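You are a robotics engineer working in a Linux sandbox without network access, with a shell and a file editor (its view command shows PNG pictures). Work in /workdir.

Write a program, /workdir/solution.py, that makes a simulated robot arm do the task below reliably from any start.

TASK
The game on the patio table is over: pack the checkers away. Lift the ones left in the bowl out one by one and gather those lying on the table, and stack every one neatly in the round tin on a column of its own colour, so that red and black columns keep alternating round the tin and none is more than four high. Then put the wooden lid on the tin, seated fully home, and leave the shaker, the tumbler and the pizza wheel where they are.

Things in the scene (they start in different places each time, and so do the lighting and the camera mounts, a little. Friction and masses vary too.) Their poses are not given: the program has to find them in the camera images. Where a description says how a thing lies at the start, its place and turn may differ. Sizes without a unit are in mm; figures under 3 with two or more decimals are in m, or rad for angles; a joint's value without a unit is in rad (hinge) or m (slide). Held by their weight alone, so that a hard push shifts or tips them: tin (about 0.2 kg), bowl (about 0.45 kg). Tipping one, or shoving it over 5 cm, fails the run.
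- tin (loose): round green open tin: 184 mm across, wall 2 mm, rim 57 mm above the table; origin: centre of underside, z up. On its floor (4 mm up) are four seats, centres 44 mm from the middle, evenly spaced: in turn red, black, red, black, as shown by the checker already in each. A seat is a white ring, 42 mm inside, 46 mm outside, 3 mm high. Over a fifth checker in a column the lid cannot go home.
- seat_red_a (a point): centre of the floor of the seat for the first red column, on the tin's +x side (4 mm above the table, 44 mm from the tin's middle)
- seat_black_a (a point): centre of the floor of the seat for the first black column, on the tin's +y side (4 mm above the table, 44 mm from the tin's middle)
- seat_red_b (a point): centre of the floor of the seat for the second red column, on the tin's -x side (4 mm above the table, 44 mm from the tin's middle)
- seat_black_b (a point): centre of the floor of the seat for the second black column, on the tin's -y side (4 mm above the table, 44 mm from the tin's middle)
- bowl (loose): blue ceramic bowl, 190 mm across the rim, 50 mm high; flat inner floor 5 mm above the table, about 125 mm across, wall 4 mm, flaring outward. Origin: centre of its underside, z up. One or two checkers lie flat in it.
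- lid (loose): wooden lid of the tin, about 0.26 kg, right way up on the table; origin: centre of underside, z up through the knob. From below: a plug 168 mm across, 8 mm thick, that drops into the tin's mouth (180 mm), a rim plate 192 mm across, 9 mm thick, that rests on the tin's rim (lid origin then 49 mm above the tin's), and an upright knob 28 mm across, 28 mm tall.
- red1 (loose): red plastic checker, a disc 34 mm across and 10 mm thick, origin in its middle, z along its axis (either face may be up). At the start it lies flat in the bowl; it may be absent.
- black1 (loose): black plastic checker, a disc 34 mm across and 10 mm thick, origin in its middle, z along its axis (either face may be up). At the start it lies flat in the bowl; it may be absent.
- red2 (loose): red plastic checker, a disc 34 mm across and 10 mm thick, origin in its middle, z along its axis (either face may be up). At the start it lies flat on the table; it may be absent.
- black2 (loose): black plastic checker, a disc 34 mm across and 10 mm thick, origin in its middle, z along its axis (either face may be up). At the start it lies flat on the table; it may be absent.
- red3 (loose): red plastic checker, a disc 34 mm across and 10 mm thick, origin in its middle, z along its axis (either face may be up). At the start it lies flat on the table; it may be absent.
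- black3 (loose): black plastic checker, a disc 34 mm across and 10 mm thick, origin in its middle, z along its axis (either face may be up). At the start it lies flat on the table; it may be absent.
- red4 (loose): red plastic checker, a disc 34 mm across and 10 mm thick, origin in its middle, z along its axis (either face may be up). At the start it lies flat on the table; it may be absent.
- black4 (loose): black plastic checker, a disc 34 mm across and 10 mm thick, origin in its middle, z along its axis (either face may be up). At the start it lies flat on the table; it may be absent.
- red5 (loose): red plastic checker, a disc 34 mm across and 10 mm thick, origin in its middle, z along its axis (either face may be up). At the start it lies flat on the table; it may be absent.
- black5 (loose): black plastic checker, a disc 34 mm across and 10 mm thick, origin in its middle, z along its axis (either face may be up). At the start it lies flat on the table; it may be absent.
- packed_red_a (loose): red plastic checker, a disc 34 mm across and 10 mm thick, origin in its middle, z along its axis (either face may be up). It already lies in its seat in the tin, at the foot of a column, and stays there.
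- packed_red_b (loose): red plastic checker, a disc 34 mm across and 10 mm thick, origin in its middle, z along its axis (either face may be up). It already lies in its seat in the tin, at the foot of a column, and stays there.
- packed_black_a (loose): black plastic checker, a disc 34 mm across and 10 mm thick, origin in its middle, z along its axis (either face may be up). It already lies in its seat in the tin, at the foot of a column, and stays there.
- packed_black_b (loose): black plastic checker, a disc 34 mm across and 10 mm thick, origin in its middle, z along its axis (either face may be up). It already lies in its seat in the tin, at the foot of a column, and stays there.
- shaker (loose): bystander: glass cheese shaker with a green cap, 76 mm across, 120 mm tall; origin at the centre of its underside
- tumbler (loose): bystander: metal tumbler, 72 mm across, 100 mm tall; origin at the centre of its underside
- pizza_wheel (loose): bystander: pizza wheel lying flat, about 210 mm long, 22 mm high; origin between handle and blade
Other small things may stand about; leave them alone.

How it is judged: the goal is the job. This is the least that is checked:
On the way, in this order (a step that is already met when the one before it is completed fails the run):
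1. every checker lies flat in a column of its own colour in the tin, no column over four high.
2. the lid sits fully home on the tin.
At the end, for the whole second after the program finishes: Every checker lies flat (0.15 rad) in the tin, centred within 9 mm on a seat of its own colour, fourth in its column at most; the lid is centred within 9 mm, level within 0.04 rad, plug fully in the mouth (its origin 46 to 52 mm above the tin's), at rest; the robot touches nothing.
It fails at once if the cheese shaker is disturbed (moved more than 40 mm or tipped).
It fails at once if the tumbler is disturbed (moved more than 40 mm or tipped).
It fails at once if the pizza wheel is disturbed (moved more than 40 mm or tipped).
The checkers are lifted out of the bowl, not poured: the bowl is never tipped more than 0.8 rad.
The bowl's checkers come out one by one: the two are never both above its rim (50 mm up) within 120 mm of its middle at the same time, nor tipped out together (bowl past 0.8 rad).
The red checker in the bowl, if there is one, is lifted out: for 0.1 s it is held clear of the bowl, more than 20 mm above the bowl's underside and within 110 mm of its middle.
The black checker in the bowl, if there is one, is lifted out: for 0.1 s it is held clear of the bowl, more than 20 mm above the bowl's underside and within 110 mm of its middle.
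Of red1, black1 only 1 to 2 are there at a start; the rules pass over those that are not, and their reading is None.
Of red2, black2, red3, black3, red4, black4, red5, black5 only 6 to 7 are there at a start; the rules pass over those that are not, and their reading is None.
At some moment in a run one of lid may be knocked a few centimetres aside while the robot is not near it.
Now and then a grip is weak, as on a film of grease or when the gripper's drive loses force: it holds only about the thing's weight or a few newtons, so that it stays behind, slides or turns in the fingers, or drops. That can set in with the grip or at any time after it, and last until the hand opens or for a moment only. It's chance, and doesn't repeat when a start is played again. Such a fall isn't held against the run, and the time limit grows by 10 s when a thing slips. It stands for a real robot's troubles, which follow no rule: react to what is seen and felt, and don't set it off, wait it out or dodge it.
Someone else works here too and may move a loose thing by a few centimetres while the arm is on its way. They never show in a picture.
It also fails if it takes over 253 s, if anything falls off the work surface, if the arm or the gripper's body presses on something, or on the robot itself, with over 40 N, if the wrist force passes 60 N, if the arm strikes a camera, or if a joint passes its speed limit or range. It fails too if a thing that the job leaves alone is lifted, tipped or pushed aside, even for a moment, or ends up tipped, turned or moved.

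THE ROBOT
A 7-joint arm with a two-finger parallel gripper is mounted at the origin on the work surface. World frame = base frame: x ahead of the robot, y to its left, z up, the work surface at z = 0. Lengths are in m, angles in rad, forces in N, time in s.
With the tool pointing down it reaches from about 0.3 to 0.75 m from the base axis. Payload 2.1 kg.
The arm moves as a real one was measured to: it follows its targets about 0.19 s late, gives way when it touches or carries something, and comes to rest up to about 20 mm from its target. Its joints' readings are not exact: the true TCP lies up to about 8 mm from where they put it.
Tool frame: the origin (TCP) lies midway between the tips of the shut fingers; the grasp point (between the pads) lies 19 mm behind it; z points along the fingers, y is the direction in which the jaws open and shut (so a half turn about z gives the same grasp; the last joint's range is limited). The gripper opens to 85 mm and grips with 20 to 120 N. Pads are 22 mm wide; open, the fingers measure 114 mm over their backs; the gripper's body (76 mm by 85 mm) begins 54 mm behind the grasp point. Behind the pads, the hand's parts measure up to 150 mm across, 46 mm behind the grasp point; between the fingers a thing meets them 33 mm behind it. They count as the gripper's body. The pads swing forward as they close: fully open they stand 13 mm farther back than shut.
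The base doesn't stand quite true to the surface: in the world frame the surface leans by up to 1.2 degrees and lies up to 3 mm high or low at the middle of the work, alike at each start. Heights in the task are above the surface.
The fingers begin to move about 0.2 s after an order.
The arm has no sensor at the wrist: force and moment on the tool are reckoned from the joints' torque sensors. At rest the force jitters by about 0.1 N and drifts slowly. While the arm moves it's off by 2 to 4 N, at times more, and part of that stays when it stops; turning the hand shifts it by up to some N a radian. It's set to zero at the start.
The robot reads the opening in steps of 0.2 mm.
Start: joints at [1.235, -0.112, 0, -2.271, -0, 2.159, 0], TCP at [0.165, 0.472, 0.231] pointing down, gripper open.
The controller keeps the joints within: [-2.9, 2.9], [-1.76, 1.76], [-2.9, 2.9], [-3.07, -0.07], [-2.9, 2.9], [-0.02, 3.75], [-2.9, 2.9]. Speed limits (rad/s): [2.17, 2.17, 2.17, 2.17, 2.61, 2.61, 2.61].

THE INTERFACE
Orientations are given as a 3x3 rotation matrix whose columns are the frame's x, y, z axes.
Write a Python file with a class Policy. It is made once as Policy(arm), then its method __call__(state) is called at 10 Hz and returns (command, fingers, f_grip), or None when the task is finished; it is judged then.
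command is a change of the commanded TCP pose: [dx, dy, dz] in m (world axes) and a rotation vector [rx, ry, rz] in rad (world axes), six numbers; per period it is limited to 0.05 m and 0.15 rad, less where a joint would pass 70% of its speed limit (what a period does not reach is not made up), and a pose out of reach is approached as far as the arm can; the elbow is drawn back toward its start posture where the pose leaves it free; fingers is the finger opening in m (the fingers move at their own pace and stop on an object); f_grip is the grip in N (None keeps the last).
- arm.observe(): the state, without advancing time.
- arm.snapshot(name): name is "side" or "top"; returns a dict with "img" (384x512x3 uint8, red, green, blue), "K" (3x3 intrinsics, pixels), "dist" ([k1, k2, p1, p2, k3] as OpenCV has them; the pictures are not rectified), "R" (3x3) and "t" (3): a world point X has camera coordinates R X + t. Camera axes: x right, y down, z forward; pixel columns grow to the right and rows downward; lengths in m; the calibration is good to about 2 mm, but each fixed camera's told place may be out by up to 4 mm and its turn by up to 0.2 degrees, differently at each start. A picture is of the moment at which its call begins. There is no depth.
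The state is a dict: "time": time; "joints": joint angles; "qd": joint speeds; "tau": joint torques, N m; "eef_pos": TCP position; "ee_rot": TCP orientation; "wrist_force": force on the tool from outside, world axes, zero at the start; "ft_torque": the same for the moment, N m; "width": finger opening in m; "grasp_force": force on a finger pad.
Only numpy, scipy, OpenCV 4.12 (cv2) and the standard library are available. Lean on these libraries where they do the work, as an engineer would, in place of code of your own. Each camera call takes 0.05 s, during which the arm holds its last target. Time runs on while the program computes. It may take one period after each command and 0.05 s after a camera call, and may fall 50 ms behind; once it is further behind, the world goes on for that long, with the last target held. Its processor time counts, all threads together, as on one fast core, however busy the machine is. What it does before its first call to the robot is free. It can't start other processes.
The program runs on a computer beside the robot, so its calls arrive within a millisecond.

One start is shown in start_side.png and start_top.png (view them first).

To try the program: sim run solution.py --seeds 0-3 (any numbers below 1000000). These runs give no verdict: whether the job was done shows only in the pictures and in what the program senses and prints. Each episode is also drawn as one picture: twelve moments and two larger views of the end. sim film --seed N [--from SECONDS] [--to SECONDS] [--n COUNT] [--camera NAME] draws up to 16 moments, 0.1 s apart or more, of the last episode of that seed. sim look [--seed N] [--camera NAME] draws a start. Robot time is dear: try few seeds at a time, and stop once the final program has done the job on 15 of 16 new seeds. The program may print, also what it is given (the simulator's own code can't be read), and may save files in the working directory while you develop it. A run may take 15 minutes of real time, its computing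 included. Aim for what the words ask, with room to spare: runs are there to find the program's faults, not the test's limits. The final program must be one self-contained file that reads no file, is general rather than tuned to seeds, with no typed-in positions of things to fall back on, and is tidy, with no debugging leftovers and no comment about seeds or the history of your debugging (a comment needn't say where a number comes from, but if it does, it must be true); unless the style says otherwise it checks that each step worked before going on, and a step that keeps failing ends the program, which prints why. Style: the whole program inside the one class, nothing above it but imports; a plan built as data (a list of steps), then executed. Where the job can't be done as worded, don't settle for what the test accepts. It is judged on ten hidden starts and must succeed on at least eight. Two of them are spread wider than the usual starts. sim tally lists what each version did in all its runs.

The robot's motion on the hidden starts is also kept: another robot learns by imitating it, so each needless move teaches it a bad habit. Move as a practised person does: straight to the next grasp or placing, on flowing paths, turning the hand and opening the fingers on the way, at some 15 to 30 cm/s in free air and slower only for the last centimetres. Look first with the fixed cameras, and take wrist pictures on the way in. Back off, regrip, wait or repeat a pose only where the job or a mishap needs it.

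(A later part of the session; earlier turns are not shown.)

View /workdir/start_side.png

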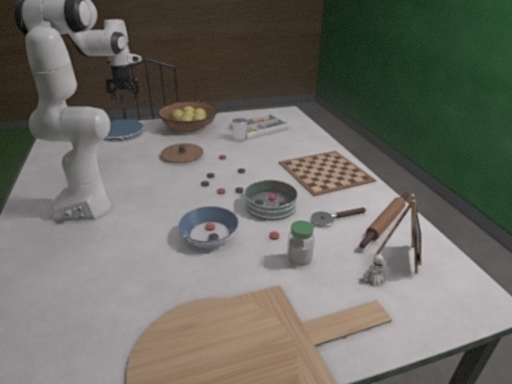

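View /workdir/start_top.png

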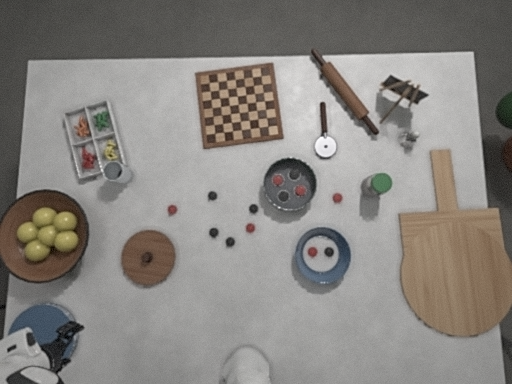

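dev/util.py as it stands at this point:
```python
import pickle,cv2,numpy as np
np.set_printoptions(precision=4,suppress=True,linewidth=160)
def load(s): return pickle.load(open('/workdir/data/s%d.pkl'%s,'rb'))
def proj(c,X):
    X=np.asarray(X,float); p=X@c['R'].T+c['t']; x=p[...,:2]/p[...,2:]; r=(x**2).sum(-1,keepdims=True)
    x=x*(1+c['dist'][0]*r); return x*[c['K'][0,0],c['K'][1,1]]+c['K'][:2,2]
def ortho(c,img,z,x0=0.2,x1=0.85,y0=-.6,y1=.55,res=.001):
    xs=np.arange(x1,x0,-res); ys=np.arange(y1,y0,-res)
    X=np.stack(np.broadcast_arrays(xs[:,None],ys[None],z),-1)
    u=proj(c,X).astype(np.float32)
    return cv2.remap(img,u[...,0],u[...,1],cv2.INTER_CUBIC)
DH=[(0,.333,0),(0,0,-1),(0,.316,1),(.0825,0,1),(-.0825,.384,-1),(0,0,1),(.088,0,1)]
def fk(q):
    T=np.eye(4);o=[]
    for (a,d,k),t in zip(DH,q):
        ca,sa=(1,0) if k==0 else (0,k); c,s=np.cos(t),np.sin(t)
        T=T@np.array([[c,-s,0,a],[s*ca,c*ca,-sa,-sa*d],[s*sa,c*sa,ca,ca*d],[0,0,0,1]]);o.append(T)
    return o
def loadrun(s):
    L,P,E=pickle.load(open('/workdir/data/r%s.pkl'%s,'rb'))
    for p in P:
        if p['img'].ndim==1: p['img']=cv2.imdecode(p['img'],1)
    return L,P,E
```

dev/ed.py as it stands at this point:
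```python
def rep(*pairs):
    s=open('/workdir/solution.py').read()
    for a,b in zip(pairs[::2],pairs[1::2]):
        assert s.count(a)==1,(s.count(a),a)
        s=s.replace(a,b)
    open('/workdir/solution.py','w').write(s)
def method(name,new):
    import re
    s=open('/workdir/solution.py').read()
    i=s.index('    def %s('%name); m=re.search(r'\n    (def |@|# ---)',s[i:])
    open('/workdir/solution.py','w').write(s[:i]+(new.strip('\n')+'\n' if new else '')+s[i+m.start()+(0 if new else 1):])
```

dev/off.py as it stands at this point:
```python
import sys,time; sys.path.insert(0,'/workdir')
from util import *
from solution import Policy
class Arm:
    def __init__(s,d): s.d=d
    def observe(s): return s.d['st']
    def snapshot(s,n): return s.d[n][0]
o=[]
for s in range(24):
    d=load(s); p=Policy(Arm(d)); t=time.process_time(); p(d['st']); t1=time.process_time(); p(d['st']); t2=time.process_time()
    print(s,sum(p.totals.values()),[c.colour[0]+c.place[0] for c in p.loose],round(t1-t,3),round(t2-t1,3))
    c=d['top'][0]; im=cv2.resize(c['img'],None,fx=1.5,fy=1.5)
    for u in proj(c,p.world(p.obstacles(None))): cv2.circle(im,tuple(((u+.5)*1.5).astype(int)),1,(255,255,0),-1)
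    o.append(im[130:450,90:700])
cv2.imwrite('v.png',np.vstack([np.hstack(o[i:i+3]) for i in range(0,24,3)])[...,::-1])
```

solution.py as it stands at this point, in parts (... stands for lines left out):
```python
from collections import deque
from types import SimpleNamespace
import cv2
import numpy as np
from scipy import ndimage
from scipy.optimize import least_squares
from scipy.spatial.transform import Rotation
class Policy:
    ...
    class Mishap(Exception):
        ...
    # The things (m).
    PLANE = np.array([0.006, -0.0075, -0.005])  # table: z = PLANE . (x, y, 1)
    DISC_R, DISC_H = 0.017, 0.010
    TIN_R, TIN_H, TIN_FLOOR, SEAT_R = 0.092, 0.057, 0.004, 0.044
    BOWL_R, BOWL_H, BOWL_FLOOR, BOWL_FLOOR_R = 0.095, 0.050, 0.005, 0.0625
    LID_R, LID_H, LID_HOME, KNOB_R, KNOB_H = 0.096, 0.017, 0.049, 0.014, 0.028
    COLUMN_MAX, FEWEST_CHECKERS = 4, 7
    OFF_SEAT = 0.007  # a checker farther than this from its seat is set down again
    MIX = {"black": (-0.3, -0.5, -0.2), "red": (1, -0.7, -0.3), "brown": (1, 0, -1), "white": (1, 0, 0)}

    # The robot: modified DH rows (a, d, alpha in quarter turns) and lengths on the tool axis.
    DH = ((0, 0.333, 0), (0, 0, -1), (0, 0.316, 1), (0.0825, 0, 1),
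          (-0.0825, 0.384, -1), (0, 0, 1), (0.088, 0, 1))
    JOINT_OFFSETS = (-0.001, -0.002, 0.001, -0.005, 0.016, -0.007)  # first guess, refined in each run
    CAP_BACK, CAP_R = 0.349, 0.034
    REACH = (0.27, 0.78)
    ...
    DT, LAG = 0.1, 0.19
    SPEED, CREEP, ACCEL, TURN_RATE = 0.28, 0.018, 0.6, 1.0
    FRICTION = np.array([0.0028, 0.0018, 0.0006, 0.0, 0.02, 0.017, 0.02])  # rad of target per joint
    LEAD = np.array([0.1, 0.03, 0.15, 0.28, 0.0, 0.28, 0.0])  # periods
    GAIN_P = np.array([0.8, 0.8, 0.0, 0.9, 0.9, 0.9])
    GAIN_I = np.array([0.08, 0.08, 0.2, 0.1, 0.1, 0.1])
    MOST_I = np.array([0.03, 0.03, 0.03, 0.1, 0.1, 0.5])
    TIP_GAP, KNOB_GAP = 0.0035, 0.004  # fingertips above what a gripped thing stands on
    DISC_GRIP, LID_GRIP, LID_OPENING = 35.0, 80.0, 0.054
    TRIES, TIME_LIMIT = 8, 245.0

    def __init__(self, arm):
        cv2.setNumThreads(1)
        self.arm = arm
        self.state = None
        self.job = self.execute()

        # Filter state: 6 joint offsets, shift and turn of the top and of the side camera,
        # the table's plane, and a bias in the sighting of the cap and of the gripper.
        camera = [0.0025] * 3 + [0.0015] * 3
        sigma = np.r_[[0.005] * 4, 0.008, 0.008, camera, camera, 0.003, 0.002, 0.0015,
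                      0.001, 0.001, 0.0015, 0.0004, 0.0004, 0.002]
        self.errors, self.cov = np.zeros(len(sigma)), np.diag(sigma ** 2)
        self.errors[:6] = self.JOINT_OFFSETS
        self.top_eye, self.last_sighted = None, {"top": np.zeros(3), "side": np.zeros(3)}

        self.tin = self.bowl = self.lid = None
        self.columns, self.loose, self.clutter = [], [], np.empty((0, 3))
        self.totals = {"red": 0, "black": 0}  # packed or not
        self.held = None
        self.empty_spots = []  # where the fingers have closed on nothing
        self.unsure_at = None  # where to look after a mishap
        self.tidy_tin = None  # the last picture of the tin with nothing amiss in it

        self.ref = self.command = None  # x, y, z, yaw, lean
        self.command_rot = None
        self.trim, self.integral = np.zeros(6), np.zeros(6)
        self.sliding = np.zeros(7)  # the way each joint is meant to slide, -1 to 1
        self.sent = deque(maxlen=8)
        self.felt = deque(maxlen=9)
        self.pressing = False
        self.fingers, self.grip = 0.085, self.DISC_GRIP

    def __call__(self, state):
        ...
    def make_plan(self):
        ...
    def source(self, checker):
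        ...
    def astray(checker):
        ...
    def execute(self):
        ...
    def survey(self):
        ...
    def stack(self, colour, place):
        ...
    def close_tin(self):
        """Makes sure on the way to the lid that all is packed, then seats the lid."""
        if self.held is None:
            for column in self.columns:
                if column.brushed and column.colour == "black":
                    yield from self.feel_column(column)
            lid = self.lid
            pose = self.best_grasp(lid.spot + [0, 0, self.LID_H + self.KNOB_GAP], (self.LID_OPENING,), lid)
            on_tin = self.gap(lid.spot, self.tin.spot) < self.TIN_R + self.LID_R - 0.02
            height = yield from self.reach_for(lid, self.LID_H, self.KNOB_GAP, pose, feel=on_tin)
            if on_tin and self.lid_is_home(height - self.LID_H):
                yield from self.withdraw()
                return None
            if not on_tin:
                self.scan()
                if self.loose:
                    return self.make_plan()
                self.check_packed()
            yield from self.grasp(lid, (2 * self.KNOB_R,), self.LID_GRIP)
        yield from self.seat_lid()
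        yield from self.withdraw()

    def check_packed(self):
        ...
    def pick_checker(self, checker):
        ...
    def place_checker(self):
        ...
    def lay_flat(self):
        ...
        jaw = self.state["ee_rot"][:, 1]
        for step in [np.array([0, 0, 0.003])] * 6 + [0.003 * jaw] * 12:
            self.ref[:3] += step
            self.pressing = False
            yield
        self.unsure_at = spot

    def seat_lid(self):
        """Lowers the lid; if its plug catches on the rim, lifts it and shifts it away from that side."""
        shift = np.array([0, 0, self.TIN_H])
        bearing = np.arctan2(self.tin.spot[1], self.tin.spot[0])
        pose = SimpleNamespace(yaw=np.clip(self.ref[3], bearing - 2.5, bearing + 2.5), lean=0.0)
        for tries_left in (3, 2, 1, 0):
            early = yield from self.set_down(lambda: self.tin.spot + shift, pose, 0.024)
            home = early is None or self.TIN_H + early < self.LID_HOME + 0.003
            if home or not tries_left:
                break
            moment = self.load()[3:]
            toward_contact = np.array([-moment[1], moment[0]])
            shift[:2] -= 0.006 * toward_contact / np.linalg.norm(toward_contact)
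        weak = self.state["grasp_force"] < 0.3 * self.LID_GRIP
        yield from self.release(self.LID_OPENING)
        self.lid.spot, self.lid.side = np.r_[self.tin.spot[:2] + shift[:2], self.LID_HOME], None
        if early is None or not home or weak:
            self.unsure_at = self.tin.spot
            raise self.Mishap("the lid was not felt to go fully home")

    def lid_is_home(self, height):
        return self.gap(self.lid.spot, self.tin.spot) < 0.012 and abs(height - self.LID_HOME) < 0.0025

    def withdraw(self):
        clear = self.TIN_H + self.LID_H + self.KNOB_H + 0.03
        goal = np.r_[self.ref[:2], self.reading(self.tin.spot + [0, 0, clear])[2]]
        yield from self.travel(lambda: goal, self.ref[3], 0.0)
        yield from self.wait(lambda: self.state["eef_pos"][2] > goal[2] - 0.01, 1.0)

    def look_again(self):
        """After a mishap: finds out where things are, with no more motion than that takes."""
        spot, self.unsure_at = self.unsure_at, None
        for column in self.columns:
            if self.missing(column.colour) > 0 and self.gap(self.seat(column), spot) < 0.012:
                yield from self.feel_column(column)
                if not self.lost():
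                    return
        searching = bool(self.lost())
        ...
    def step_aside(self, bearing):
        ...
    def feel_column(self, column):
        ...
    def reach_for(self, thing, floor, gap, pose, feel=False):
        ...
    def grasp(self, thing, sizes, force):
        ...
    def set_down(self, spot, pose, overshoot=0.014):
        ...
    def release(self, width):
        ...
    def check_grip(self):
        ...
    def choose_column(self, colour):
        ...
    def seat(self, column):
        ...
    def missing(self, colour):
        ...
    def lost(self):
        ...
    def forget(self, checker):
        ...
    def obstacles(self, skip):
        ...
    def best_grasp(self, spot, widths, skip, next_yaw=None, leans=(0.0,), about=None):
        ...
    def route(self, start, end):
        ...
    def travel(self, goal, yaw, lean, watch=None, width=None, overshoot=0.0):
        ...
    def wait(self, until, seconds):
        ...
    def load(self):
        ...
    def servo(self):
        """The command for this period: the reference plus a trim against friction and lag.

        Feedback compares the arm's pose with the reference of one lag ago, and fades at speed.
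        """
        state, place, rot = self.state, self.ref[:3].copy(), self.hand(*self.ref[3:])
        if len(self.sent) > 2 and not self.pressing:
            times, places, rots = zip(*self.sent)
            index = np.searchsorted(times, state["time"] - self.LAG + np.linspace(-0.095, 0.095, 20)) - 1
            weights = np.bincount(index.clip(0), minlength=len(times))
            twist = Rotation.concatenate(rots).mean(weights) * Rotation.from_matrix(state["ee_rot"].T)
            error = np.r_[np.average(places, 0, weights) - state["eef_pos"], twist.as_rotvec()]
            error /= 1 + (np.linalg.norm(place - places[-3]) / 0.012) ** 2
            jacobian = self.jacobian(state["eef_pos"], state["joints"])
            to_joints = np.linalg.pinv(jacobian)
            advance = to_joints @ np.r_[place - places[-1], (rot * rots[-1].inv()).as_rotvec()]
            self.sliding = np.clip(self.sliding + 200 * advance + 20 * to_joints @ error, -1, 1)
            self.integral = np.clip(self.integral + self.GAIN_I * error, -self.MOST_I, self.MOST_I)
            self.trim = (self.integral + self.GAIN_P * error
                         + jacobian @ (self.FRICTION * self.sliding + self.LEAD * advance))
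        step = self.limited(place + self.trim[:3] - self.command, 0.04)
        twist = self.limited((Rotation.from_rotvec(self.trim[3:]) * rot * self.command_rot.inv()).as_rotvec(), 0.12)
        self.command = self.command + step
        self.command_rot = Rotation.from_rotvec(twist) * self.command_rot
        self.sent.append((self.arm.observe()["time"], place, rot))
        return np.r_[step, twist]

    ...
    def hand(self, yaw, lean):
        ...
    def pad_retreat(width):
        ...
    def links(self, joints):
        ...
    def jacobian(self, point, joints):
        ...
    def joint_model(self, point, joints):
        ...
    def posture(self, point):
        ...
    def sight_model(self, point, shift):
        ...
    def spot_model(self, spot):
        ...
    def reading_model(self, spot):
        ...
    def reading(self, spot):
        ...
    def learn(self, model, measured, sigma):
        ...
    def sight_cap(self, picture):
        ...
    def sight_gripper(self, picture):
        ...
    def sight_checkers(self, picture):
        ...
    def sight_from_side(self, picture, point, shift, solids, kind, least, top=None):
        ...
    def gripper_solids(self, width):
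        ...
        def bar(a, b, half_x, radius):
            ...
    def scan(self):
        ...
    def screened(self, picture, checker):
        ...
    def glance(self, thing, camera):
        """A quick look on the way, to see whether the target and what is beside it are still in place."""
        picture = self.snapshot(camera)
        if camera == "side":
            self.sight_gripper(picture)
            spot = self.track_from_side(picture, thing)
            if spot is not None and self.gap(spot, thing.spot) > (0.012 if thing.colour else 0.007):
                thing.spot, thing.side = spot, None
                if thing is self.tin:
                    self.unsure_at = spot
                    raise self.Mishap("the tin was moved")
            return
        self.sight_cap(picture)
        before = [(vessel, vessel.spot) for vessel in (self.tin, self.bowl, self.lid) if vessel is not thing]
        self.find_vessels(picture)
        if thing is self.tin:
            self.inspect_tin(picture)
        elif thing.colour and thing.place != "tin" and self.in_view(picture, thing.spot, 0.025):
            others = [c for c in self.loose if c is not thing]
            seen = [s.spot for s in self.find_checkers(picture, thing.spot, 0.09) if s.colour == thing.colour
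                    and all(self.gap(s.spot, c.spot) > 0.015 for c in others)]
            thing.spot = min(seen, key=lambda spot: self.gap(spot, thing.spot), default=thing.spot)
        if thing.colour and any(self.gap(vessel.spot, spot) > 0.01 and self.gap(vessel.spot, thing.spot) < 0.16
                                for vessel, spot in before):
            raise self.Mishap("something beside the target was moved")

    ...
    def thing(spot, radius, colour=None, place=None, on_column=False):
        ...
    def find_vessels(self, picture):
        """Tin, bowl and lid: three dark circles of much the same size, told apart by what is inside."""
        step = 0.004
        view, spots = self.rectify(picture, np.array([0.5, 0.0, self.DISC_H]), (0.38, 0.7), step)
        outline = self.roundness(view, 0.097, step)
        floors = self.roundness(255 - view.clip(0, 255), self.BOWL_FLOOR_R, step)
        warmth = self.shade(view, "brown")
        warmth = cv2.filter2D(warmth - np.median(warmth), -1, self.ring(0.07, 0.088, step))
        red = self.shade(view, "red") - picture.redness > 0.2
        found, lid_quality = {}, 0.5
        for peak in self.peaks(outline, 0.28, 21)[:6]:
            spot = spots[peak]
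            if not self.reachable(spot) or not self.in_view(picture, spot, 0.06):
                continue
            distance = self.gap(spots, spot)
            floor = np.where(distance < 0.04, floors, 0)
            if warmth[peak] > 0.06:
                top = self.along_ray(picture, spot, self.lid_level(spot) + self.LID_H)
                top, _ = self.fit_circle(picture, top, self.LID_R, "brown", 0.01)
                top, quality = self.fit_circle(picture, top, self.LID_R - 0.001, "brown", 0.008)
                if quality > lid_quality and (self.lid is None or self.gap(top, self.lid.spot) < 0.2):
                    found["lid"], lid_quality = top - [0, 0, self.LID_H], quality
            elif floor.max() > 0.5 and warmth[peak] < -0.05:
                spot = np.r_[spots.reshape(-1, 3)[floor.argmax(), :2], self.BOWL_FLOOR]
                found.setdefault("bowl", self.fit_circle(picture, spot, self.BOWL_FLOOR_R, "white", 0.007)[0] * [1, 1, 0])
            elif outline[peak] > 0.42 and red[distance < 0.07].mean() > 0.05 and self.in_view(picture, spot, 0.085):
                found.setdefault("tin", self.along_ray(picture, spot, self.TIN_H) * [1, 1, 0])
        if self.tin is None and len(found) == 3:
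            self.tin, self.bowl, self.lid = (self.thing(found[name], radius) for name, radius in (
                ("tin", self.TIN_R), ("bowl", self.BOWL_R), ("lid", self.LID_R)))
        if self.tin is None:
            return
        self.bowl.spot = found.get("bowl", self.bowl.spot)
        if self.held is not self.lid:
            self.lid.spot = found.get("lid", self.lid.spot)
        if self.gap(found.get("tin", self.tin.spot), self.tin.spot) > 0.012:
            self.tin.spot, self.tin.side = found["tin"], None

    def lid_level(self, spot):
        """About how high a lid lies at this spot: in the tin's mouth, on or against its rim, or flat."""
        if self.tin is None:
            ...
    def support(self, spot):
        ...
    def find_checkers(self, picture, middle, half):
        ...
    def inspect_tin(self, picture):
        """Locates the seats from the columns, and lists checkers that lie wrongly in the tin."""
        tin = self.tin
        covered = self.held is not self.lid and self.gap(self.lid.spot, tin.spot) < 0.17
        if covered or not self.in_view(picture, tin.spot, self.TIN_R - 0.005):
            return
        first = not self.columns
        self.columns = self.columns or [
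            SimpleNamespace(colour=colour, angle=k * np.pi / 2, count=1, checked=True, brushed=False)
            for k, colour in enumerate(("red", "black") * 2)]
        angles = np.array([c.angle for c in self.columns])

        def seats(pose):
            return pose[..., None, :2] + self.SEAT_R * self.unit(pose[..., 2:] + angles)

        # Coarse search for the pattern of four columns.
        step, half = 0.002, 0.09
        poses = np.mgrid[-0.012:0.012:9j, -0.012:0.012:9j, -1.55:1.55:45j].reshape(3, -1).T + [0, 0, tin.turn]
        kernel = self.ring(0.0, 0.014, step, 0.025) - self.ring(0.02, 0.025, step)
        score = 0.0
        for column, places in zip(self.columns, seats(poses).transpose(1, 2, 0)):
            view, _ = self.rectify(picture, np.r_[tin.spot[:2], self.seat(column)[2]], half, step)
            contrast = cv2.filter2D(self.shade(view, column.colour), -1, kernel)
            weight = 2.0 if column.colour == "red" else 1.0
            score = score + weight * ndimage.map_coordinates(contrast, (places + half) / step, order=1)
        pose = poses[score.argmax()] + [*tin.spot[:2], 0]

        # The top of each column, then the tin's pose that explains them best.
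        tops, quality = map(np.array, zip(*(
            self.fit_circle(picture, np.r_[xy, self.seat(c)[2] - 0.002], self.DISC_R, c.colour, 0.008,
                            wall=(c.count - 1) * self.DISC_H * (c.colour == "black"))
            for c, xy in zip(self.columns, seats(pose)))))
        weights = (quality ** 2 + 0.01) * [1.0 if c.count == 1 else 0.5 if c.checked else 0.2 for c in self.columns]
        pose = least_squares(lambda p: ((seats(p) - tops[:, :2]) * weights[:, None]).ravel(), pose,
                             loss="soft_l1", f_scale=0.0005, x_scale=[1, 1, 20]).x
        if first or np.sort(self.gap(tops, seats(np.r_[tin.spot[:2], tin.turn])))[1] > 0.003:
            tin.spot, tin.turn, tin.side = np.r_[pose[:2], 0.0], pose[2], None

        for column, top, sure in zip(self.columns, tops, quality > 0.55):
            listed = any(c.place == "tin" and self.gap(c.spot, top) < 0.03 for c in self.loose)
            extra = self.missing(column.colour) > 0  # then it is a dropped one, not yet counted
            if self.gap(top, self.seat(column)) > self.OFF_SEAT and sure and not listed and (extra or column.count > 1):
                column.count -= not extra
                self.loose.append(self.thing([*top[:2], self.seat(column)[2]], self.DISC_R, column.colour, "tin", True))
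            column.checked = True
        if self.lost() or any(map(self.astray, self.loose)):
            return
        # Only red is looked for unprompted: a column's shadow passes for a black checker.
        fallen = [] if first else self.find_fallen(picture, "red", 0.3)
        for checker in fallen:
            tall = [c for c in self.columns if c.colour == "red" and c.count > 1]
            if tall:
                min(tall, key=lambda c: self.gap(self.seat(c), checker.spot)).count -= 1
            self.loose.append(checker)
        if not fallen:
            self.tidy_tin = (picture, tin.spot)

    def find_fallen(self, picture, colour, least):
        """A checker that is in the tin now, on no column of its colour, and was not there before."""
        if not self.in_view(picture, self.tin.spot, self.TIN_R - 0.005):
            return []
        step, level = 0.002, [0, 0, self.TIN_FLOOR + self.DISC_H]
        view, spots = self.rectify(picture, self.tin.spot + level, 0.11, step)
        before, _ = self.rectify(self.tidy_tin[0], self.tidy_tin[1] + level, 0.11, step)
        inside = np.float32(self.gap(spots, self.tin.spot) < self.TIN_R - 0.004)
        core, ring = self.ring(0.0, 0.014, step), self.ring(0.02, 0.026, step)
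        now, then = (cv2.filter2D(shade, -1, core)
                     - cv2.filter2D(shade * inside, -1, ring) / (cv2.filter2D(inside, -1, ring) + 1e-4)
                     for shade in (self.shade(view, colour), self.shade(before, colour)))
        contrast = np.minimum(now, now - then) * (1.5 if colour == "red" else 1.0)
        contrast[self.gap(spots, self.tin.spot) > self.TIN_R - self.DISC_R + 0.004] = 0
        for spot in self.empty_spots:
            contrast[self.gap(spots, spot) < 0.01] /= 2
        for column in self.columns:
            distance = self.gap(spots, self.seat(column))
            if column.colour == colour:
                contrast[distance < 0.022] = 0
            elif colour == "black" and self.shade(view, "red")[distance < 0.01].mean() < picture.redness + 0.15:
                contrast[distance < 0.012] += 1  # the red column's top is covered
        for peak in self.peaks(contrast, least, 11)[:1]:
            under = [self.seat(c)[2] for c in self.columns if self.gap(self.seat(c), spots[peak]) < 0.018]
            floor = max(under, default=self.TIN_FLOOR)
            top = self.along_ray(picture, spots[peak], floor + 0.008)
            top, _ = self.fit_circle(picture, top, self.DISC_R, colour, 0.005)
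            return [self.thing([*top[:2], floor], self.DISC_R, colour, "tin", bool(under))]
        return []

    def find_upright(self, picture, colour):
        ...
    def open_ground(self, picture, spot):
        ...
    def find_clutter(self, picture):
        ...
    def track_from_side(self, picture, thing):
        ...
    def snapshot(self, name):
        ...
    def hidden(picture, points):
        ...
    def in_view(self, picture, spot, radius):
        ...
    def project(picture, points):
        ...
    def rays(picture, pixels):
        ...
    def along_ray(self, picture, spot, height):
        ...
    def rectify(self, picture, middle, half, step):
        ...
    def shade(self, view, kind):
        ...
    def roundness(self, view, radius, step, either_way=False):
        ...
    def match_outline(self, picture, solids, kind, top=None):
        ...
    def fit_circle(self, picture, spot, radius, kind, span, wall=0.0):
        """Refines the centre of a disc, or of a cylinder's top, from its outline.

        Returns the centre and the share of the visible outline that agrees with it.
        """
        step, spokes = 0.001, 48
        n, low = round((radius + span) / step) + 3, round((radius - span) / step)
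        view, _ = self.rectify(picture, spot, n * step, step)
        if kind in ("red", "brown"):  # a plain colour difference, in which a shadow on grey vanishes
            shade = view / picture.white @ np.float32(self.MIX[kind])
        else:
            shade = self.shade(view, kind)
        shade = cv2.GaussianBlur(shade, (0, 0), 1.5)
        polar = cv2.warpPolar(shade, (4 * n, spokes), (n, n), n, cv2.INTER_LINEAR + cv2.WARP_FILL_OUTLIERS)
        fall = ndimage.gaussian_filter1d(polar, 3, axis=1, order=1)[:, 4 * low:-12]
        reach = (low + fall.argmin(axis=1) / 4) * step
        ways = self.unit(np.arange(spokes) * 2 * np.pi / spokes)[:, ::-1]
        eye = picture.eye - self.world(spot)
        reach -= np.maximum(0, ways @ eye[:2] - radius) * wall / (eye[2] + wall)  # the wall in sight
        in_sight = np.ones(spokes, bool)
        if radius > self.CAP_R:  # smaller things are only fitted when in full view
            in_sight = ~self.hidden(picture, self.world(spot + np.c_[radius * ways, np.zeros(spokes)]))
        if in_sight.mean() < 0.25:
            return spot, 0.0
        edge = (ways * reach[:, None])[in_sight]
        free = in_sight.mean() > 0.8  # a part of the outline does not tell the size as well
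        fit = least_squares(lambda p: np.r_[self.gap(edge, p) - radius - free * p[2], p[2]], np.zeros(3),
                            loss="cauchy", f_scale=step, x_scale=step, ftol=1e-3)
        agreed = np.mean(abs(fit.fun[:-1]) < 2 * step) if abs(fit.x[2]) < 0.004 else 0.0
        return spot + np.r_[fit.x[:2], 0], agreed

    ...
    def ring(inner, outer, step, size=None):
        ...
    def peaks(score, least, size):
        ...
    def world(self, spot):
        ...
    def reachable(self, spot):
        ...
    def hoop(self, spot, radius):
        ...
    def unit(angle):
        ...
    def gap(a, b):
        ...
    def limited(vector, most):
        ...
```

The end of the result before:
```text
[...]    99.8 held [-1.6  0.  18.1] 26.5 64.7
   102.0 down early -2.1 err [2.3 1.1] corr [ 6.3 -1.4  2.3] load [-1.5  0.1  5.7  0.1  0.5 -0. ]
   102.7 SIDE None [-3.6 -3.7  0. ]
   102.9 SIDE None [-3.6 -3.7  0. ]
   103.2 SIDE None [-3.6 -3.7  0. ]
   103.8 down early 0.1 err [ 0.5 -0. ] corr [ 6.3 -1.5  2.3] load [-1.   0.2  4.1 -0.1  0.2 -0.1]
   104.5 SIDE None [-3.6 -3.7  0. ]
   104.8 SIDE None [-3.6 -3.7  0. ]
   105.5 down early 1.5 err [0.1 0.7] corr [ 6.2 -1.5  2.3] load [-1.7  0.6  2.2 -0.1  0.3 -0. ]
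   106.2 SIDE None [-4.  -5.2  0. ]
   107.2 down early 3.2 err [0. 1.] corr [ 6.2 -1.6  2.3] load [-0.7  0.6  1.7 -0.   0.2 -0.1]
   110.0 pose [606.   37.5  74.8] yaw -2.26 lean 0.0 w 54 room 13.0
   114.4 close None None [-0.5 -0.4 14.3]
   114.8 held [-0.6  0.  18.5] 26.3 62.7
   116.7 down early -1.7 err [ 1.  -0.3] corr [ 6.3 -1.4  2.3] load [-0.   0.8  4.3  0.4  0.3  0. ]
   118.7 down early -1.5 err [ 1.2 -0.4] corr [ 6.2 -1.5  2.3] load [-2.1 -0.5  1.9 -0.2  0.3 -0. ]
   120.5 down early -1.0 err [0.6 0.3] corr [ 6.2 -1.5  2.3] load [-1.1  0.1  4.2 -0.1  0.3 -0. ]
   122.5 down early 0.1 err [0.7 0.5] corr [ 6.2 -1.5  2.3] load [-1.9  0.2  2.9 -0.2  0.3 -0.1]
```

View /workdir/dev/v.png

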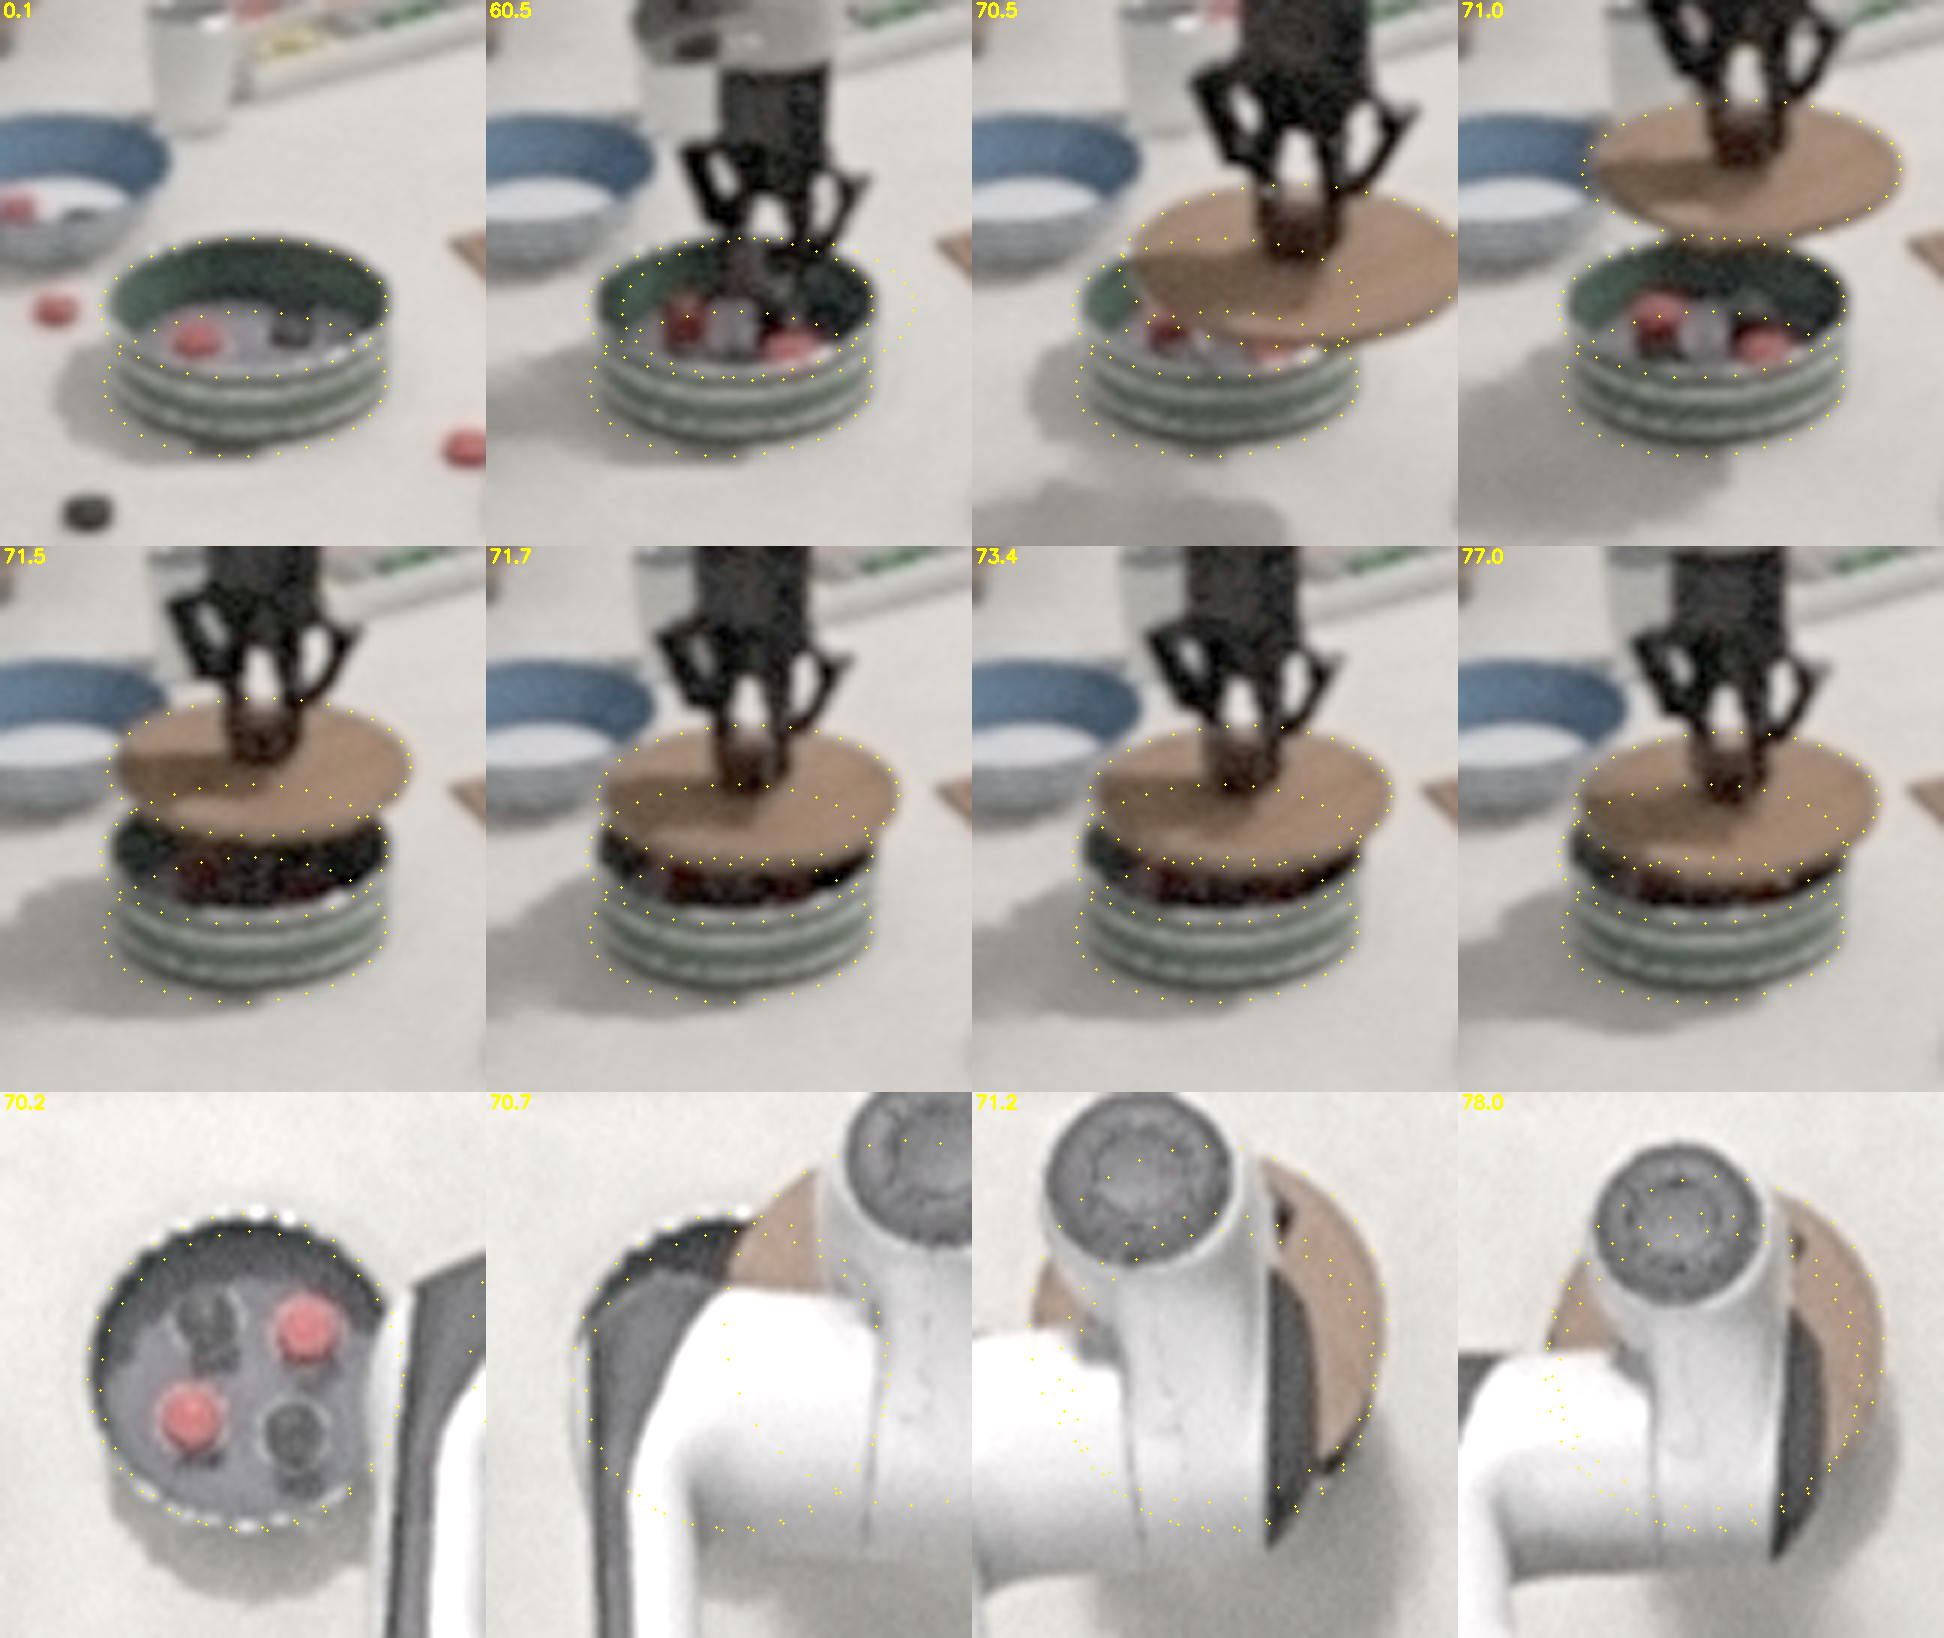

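```bash
cd /workdir/dev && python3 - <<'E'
import pickle,re,numpy as np
np.set_printoptions(precision=1,suppress=True)
for r in range(100,112):
    L,P,E=pickle.load(open('../data/r%s.pkl'%r,'rb'))
    t=min([float(e.split()[0]) for e in E if 'close None' in e]+[999]);last=np.zeros(3);print(r,t,end=' ')
    for d in P[1:]:
        if abs(d['tin']-last).max()>1e-5: last=d['tin'];print('%.1f'%d['state']['time'],last[:2]*1e3,end=' ')
    print()
E
```

```text
100 75.4 0.1 [583.9 -20. ] 
101 69.4 0.1 [654.1  20.7] 
102 65.2 0.1 [636.8  40.1] 
103 70.1 0.1 [ 669.6 -128.5] 72.5 [ 667.9 -125.6] 
104 67.5 0.1 [654.9 -63.3] 
105 64.1 0.1 [653.7  -7.5] 
106 58.9 0.1 [657.1 -31.8] 
107 63.5 0.1 [ 629.1 -121.6] 
108 67.5 0.1 [577.5  28. ] 70.5 [590.1  37. ] 
109 64.7 0.1 [602.3  -7.5] 
110 67.3 0.1 [555.2  90.4] 
111 70.6 0.1 [631.6  14.5]
```

```bash
cd /workdir/dev && cat > tl.py <<'E'
from util import *
import sys,re
np.set_printoptions(precision=1,floatmode='fixed',sign=' ',linewidth=200)
G={}
for r in sys.argv[1:]:
    L,P,E=pickle.load(open('../data/r%s.pkl'%r,'rb'));T=np.array([l['time'] for l in L]);at=lambda e:abs(T-float(e.split()[0])).argmin();c=None
    for e in E:
        if ' close ' in e: c=e
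        if 'down' in e and c:
            a,b=at(c),at(e);dy=L[a]['eef_pos'][1]-L[b]['eef_pos'][1]
            if abs(dy)>.12:
                s=np.sign(dy);W=L[b-22:b:2]
                G.setdefault('None' in c,[]).append([[s*(l['ee_rot'][1,2]*1e3+7.5) for l in W],[s*(l['eef_pos'][1]-W[-1]['ref'][1])*1e3 for l in W]]+[[s*(l['joints'][j]-W[-1]['joints'][j])*1e3 for l in W] for j in (0,2,4,6)])
            c=None
for k,v in G.items(): v=np.array(v);print('lid' if k else 'checker',len(v));print(v.mean(0));print(v.std(0)[:2])
E
python3 tl.py 100 101 102 103 104 105 106 107 108 109 110 111
```

```text
checker 72
[[ -6.3  -6.0  -4.5  -3.3  -1.5   0.3   0.3   0.4   0.9   1.8   2.6]
 [201.3 175.3 137.0  92.7  48.9  12.3  -2.1  -1.3  -0.5  -0.2   0.2]
 [293.8 261.4 210.8 150.6  88.6  34.9  10.5   7.0   4.7   2.3   0.0]
 [ 71.3  51.8  29.0   8.0  -8.0 -16.4 -14.7  -9.3  -5.5  -2.8   0.0]
 [-66.1 -55.6 -44.3 -32.6 -20.0  -7.8  -1.4  -0.5  -0.4   0.0   0.0]
 [446.4 386.8 303.7 210.1 118.0  41.7   4.5  -0.4  -0.5  -0.4   0.0]]
[[  5.0   4.8   4.8   5.2   5.3   5.3   5.1   5.4   5.2   4.4   3.7]
 [ 55.5  48.4  40.3  33.5  27.2  15.3   3.2   2.1   1.4   1.1   1.1]]
lid 12
[[ -4.5  -2.3  -0.4   1.3   2.6   2.8   2.6   3.0   4.3   5.9   7.6]
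 [174.4 130.6  89.2  50.3  20.3   4.8   1.2   1.3   1.1   1.1   1.7]
 [302.3 239.3 176.5 115.2  65.4  37.8  26.2  19.3  11.8   5.2   0.0]
 [ 27.2   0.6 -18.4 -31.0 -35.3 -34.5 -28.1 -20.4 -13.0  -6.2   0.0]
 [-57.3 -43.2 -29.2 -15.9  -5.7   0.7   2.7   2.2   1.2   0.5   0.0]
 [374.9 276.3 185.5 104.0  43.3  10.3   0.2  -1.1  -1.1  -0.7   0.0]]
[[  4.7   3.5   3.0   2.5   3.0   4.2   4.3   3.4   2.2   2.4   2.6]
 [ 68.6  61.7  51.9  39.6  24.9   9.7   1.6   1.3   1.0   0.6   0.8]]
```

```bash
cd /workdir/dev && grep -n -i "null\|q0" sur.py tune.py | head; python3 - <<'E'
import sys; sys.path.insert(0,'/workdir')
from util import *
from solution import Policy
p=Policy(None);R=[]
for r in (100,101,102,103,105,106):
    L,P,E=pickle.load(open('../data/r%s.pkl'%r,'rb'));q0=L[0]['joints']
    for i in range(6,len(L)-2):
        a,b=L[i-1],L[i+1]
        if np.abs((L[i-5]['ref']-b['ref'])[[0,1,3]]).max()<.002:
            J=p.jacobian(L[i]['eef_pos'],L[i]['joints']);N=np.eye(7)-np.linalg.pinv(J)@J;n=N@(q0-L[i]['joints']);d=(b['joints']-a['joints'])/2
            R.append([n[2],d[2],n[4],d[4],n[0],d[0]])
R=np.array(R);print(len(R))
for j in (0,2,4): k=R[:,j]@R[:,j+1]/(R[:,j]@R[:,j]);print(k,np.corrcoef(R[:,j],R[:,j+1])[0,1],R[:,j].std(),R[:,j].mean())
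E
```

```text
sur.py:6:Q0=np.array([1.235,-.112,0,-2.271,0,2.159,0])
sur.py:16:def ik(q,p,R,null=0):
sur.py:20:        if i==0: q+=null*(np.eye(7)-Ji@J)@(Q0-q)
tune.py:20:    q=Q0;S=[]
1737
0.00032558929506829753 0.3659460935989625 0.23342938439628536 -0.3225351615844932
0.00023717722774406822 0.26538027415462606 0.19165539919905508 0.26366999683481335
0.00018646037597296926 0.35332727524644847 0.23433505946632113 0.31793739942763555
```

```bash
cd /workdir/dev && sed -n 14,26p sur.py; python3 - <<'E'
import sys; sys.path.insert(0,'/workdir')
from util import *
from solution import Policy
p=Policy(None);R=[]
for r in (100,101,102,103,105,106):
    L,P,E=pickle.load(open('../data/r%s.pkl'%r,'rb'));q0=L[0]['joints']
    if r==105: print(np.array([l['joints'] for l in L[::12]]).round(2))
    for i in range(6,len(L)-2):
        a,b=L[i-1],L[i+1]
        if np.abs((L[i-5]['ref']-b['ref'])[[0,1,3]]).max()<.002:
            J=p.jacobian(L[i]['eef_pos'],L[i]['joints']);N=np.eye(7)-np.linalg.pinv(J)@J;d=(b['joints']-a['joints'])/2
            R.append([*(N[2]*(q0-L[i]['joints'])),d[2]])
R=np.array(R);k=np.linalg.lstsq(R[:,:7],R[:,7],rcond=None)[0];print(k,R[:,7].std(),(R[:,7]-R[:,:7]@k).std())
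E
```

```text
        M+=MS[i]*Jv@Jv.T+IS[i]*Jw@Jw.T
    return M
def ik(q,p,R,null=0):
    q=q.copy()
    for i in range(4):
        a,b,J,_=kin(q); Ji=np.linalg.pinv(J); q+=Ji@np.r_[p-a,Ro.from_matrix(R@b.T).as_rotvec()]
        if i==0: q+=null*(np.eye(7)-Ji@J)@(Q0-q)
    return q
X0=np.log(np.r_[40,30,50,25,35,25,10, 4,6,5,5,3,2,1, 750,15,37,2, .5,1.1,.8,.6,.8,.45,.3, .15,.15, .08])
def step(X,q,v,qc,J,M,h,n):
    T=np.exp(X); d=lambda a:a[:,:,None]*np.eye(7); A=J[:3].T@J[:3];B=J[3:].T@J[3:]; s=lambda i:T[:,i,None,None]
    K=d(T[:,:7])+s(14)*A+s(15)*B; D=d(T[:,7:14])+s(16)*A+s(17)*B; MM=M+d(T[:,[25]*4+[26]*3]); f=T[:,18:25]
    for i in range(n):
[[ 1.24 -0.11 -0.   -2.27 -0.    2.16 -0.  ]
 [ 0.98 -0.14 -0.19 -2.32 -0.05  2.17  0.09]
 [ 0.79  0.32 -0.17 -2.38  0.09  2.7   0.34]
 [ 0.74  0.37 -0.12 -2.37  0.08  2.73  0.34]
 [ 0.71  0.29 -0.1  -2.36  0.03  2.63  0.38]
 [ 0.32  0.25 -0.22 -2.18  0.08  2.43  0.02]
 [ 0.13  0.53 -0.15 -1.99  0.13  2.52 -0.09]
 [ 0.09  0.51 -0.12 -1.98  0.07  2.48 -0.05]
 [ 0.34  0.26 -0.06 -2.4   0.    2.67  0.89]
 [ 0.32  0.34 -0.04 -2.39  0.    2.73  0.88]
 [ 0.09  0.42 -0.05 -1.91  0.01  2.34  0.19]
 [-0.01  0.75 -0.01 -1.59  0.01  2.34 -0.09]
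 [-0.01  0.77 -0.01 -1.58  0.    2.35 -0.09]
 [-0.2   0.44 -0.04 -1.93  0.01  2.37 -0.3 ]
 [-0.38  0.46 -0.07 -2.17  0.05  2.63 -0.52]
 [-0.38  0.35 -0.05 -2.17  0.03  2.51 -0.49]
 [-0.06  0.47  0.04 -2.   -0.05  2.48  0.02]
 [-0.06  0.51  0.03 -1.99 -0.05  2.51  0.02]
 [-0.25  0.21 -0.05 -2.29  0.01  2.49 -0.29]
 [-0.4   0.31 -0.08 -2.44  0.06  2.76 -0.53]
 [-0.39  0.16 -0.04 -2.38  0.02  2.54 -0.47]
 [-0.07  0.64  0.06 -1.63 -0.06  2.28 -0.06]
 [-0.05  0.74  0.04 -1.59 -0.06  2.33 -0.06]
 [ 0.09  0.49  0.01 -1.86 -0.    2.34  0.38]
 [ 0.2   0.5  -0.02 -2.11  0.    2.61  0.73]
 [ 0.2   0.35 -0.04 -2.08  0.01  2.43  0.87]
 [ 0.17  0.61 -0.14 -1.81  0.1   2.42  1.53]
 [ 0.13  0.64 -0.09 -1.8   0.07  2.43  1.54]
 [-0.01  0.18 -0.11 -2.41 -0.    2.59  1.43]
 [-0.05  0.31 -0.07 -2.45  0.03  2.77  1.41]
 [-0.05  0.36 -0.05 -2.01  0.01  2.38  1.49]
 [-0.06  0.64 -0.03 -1.79  0.02  2.44  1.51]
 [-0.06  0.67 -0.03 -1.78  0.02  2.45  1.5 ]
 [-0.27  0.57 -0.03 -1.89  0.02  2.47  1.25]
 [-0.27  0.61 -0.03 -1.89  0.02  2.51  1.25]
 [-0.09  0.57  0.01 -1.81 -0.02  2.38  1.52]
 [-0.09  0.63  0.   -1.79 -0.02  2.43  1.52]
 [-0.06  0.19  0.01 -2.33 -0.02  2.51  1.52]
 [-0.04  0.23  0.02 -2.59 -0.03  2.83  1.53]
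 [-0.03  0.09  0.02 -2.43 -0.02  2.53  1.56]
 [ 0.02  0.61  0.03 -1.81 -0.03  2.42  1.61]
 [ 0.03  0.6   0.02 -1.8  -0.03  2.39  1.61]
 [-0.27  0.21 -0.09 -2.28  0.02  2.49  1.16]
 [-0.6   0.27 -0.18 -2.4   0.1   2.67  0.64]
 [-0.65  0.31 -0.13 -2.4   0.09  2.71  0.64]
 [-0.69  0.26 -0.1  -2.4   0.05  2.64  0.67]
 [-0.42  0.17  0.12 -2.25 -0.04  2.42  1.22]
 [-0.14  0.52  0.13 -1.81 -0.1   2.33  1.55]
 [-0.11  0.53  0.1  -1.8  -0.07  2.32  1.54]
 [-0.07  0.55  0.06 -1.78 -0.06  2.33  1.54]
 [-0.06  0.56  0.05 -1.78 -0.05  2.35  1.52]]
[ 0.0021  0.5078  0.1062 -0.9495 -0.2733 -0.5553 -0.0001] 0.004365147389819179 0.001782439022767612
```

```bash
cd /workdir/dev && python3 - <<'E'
import sys; sys.path.insert(0,'/workdir')
from util import *
from solution import Policy
p=Policy(None);R=[]
for r in (100,101,102,103,105,106):
    L,P,E=pickle.load(open('../data/r%s.pkl'%r,'rb'));q0=L[0]['joints']
    for i in range(6,len(L)-2):
        a,b=L[i-1],L[i+1]
        if np.abs((L[i-5]['ref']-b['ref'])[[0,1,3]]).max()<.002:
            J=p.jacobian(L[i]['eef_pos'],L[i]['joints']);N=np.eye(7)-np.linalg.pinv(J)@J;d=(b['joints']-a['joints'])/2
            R.append([-N[2,2]*L[i]['joints'][2],d[2]])
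R=np.array(R);k=R[:,0]@R[:,1]/(R[:,0]@R[:,0]);print(k,R[:,1].std(),(R[:,1]-R[:,0]*k).std())
E
cp ../solution.py solB.py
python3 - <<'E'
from ed import *
rep('''            advance = to_joints @ np.r_[place - places[-1], (rot * rots[-1].inv()).as_rotvec()]
''','''            advance = to_joints @ np.r_[place - places[-1], (rot * rots[-1].inv()).as_rotvec()]
            advance -= self.ELBOW_RETURN * state["joints"][2] * (np.eye(7) - to_joints @ jacobian)[2]
''','''    GAIN_P =''','''    ELBOW_RETURN = 0.08  # share of its swivel by which the controller draws the elbow back each period
    GAIN_P =''',
'TIP_GAP, KNOB_GAP = 0.0035, 0.004','TIP_GAP, KNOB_GAP = 0.0035, 0.002','35.0, 80.0, 0.054','35.0, 80.0, 0.048',
'''            pose = self.best_grasp(lid.spot + [0, 0, self.LID_H + self.KNOB_GAP], (self.LID_OPENING,), lid)
''','''            # The jaws centre the knob along y, in which the hand's place is least certain.
            pose = self.best_grasp(lid.spot + [0, 0, self.LID_H], (self.LID_OPENING,), lid, about=0.0)
''','''                self.check_packed()
''','''                self.check_packed()
                self.lid_rest = lid.spot
''','''        self.tidy_tin = None ''','''        self.lid_rest = None  # where the lid was taken from the table
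        self.tidy_tin = None ''',
'''> (0.012 if thing.colour else 0.007):''','''> (0.008 if thing is self.tin else 0.012):''',
'''            elif outline[peak] > 0.42 and red[distance < 0.07].mean() > 0.05 and self.in_view(picture, spot, 0.085):
                found.setdefault("tin", self.along_ray(picture, spot, self.TIN_H) * [1, 1, 0])
''','''            elif outline[peak] > 0.42 and red[distance < 0.07].mean() > 0.05:
                spot = self.along_ray(picture, spot, self.TIN_H) * [1, 1, 0]
                if self.in_view(picture, spot, self.TIN_VIEW):
                    found.setdefault("tin", spot)
''','''        if self.gap(found.get("tin", self.tin.spot), self.tin.spot) > 0.012:
            self.tin.spot, self.tin.side = found["tin"], None
''','''        if self.gap(found.get("tin", self.tin.spot), self.tin.spot) > 0.012:
            # Shadows shift the outline too: believe it only if a red column has left its place.
            tops = [self.along_ray(picture, self.seat(c), self.DISC_H) for c in self.columns if c.colour == "red"]
            if any(red[self.gap(spots, top) < 0.014].mean() < 0.6 for top in tops):
                self.tin.spot, self.tin.side = found["tin"], None
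''','''        if thing is self.tin:
            self.inspect_tin(picture)
        elif thing.colour and''','''        if thing is self.tin or self.tin.spot is not before[0][1]:
            self.inspect_tin(picture)
        if thing.colour and''',
'''        if covered or not self.in_view(picture, tin.spot, self.TIN_R - 0.005):''','''        if covered or not self.in_view(picture, tin.spot, self.TIN_VIEW):''',
'''        if not self.in_view(picture, self.tin.spot, self.TIN_R - 0.005):''','''        if not self.in_view(picture, self.tin.spot, self.TIN_VIEW):''',
'''    OFF_SEAT =''','''    TIN_VIEW = 0.087  # the tin is inspected only when the arm hides nothing within this radius
    OFF_SEAT =''',
'''            SimpleNamespace(colour=colour, angle=k * np.pi / 2, count=1, checked=True, brushed=False)
''','''            SimpleNamespace(colour=colour, angle=k * np.pi / 2, count=1, checked=True, brushed=False,
                            offset=np.zeros(2))
''','''        weights = (quality ** 2 + 0.01) * [1.0 if c.count == 1 else 0.5 if c.checked else 0.2 for c in self.columns]
        pose = least_squares(lambda p: ((seats(p) - tops[:, :2]) * weights[:, None]).ravel(), pose,
                             loss="soft_l1", f_scale=0.0005, x_scale=[1, 1, 20]).x
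        if first or np.sort(self.gap(tops, seats(np.r_[tin.spot[:2], tin.turn])))[1] > 0.003:
''','''        feet = tops[:, :2] - [c.offset for c in self.columns]
        weights = (quality ** 2 + 0.01) * [1.0 if c.checked else 0.2 for c in self.columns]
        pose = least_squares(lambda p: ((seats(p) - feet) * weights[:, None]).ravel(), pose,
                             loss="soft_l1", f_scale=0.0005, x_scale=[1, 1, 20]).x
        moved = self.gap(feet, seats(np.r_[tin.spot[:2], tin.turn]))
        if first or np.sort(moved)[1] > 0.003 and moved[::2].mean() > 0.003:
''','''            column.checked = True
        if self.lost()''','''            elif first or not column.checked:
                column.offset = self.limited((top - self.seat(column))[:2], 0.005)
            column.checked = True
        if self.lost()''',
'''                top = self.along_ray(picture, spot, self.lid_level(spot) + self.LID_H)
''','''                edge = self.LID_H - 0.002  # a little of the plate's side shows in the outline
                top = self.along_ray(picture, spot, self.lid_level(spot) + edge)
''','''top - [0, 0, self.LID_H], quality''','''top - [0, 0, edge], quality''',
'''        if in_sight.mean() < 0.25:''','''        if in_sight.mean() < 0.6:''',
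'''        free = in_sight.mean() > 0.8  # a part of the outline does not tell the size as well
''','','''radius - free * p[2], p[2]]''','''radius - p[2], p[2]]''')
method('seat_lid','''
    def seat_lid(self):
        """Lowers the lid. If its plug catches on the rim, tries a little to each side, then puts it back."""
        bearing = np.arctan2(self.tin.spot[1], self.tin.spot[0])
        pose = SimpleNamespace(yaw=np.clip(self.ref[3], bearing - 2.5, bearing + 2.5), lean=0.0)
        shift, away = np.array([0, 0, self.TIN_H]), None
        for quarter in (0, 1, -1, 2, None):
            early = yield from self.set_down(lambda: self.tin.spot + shift, pose, 0.024)
            if early is None or self.TIN_H + early < self.LID_HOME + 0.003:
                break
            if quarter is None:
                yield from self.put_lid_back(pose)
                raise self.Mishap("the lid does not go into the tin")
            if away is None:
                moment = self.load()[3:]
                away = np.arctan2(-moment[0], moment[1])
            shift[:2] = 0.006 * self.unit(away + quarter * np.pi / 2)
        weak = self.state["grasp_force"] < 0.3 * self.LID_GRIP
        self.lid.spot, self.lid.side = np.r_[self.tin.spot[:2], self.LID_HOME], None
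        yield from self.release(self.LID_OPENING)
        if early is None or weak:
            self.unsure_at = self.tin.spot
            raise self.Mishap("the lid was not felt to go fully home")

    def put_lid_back(self, pose):
        """Returns the lid to the table, so that the tin can be seen and the knob gripped afresh."""
        yield from self.set_down(lambda: self.lid_rest, pose)
        self.lid.spot, self.lid.side = self.lid_rest, None
        yield from self.release(self.LID_OPENING)
        self.unsure_at = self.lid_rest
        for column in self.columns:
            column.brushed = column.count == self.COLUMN_MAX
''')
E
OPENBLAS_NUM_THREADS=1 python3 off.py | cut -d' ' -f1,2 | tr '\n' ';'
```

```text
0.11456202215307636 0.004365147389819179 0.001988871854136013
0 13;1 12;2 13;3 12;4 12;5 11;6 13;7 13;8 13;9 13;10 12;11 12;12 13;13 12;14 13;15 11;16 11;17 12;18 12;19 13;20 12;21 13;22 12;23 11;
```

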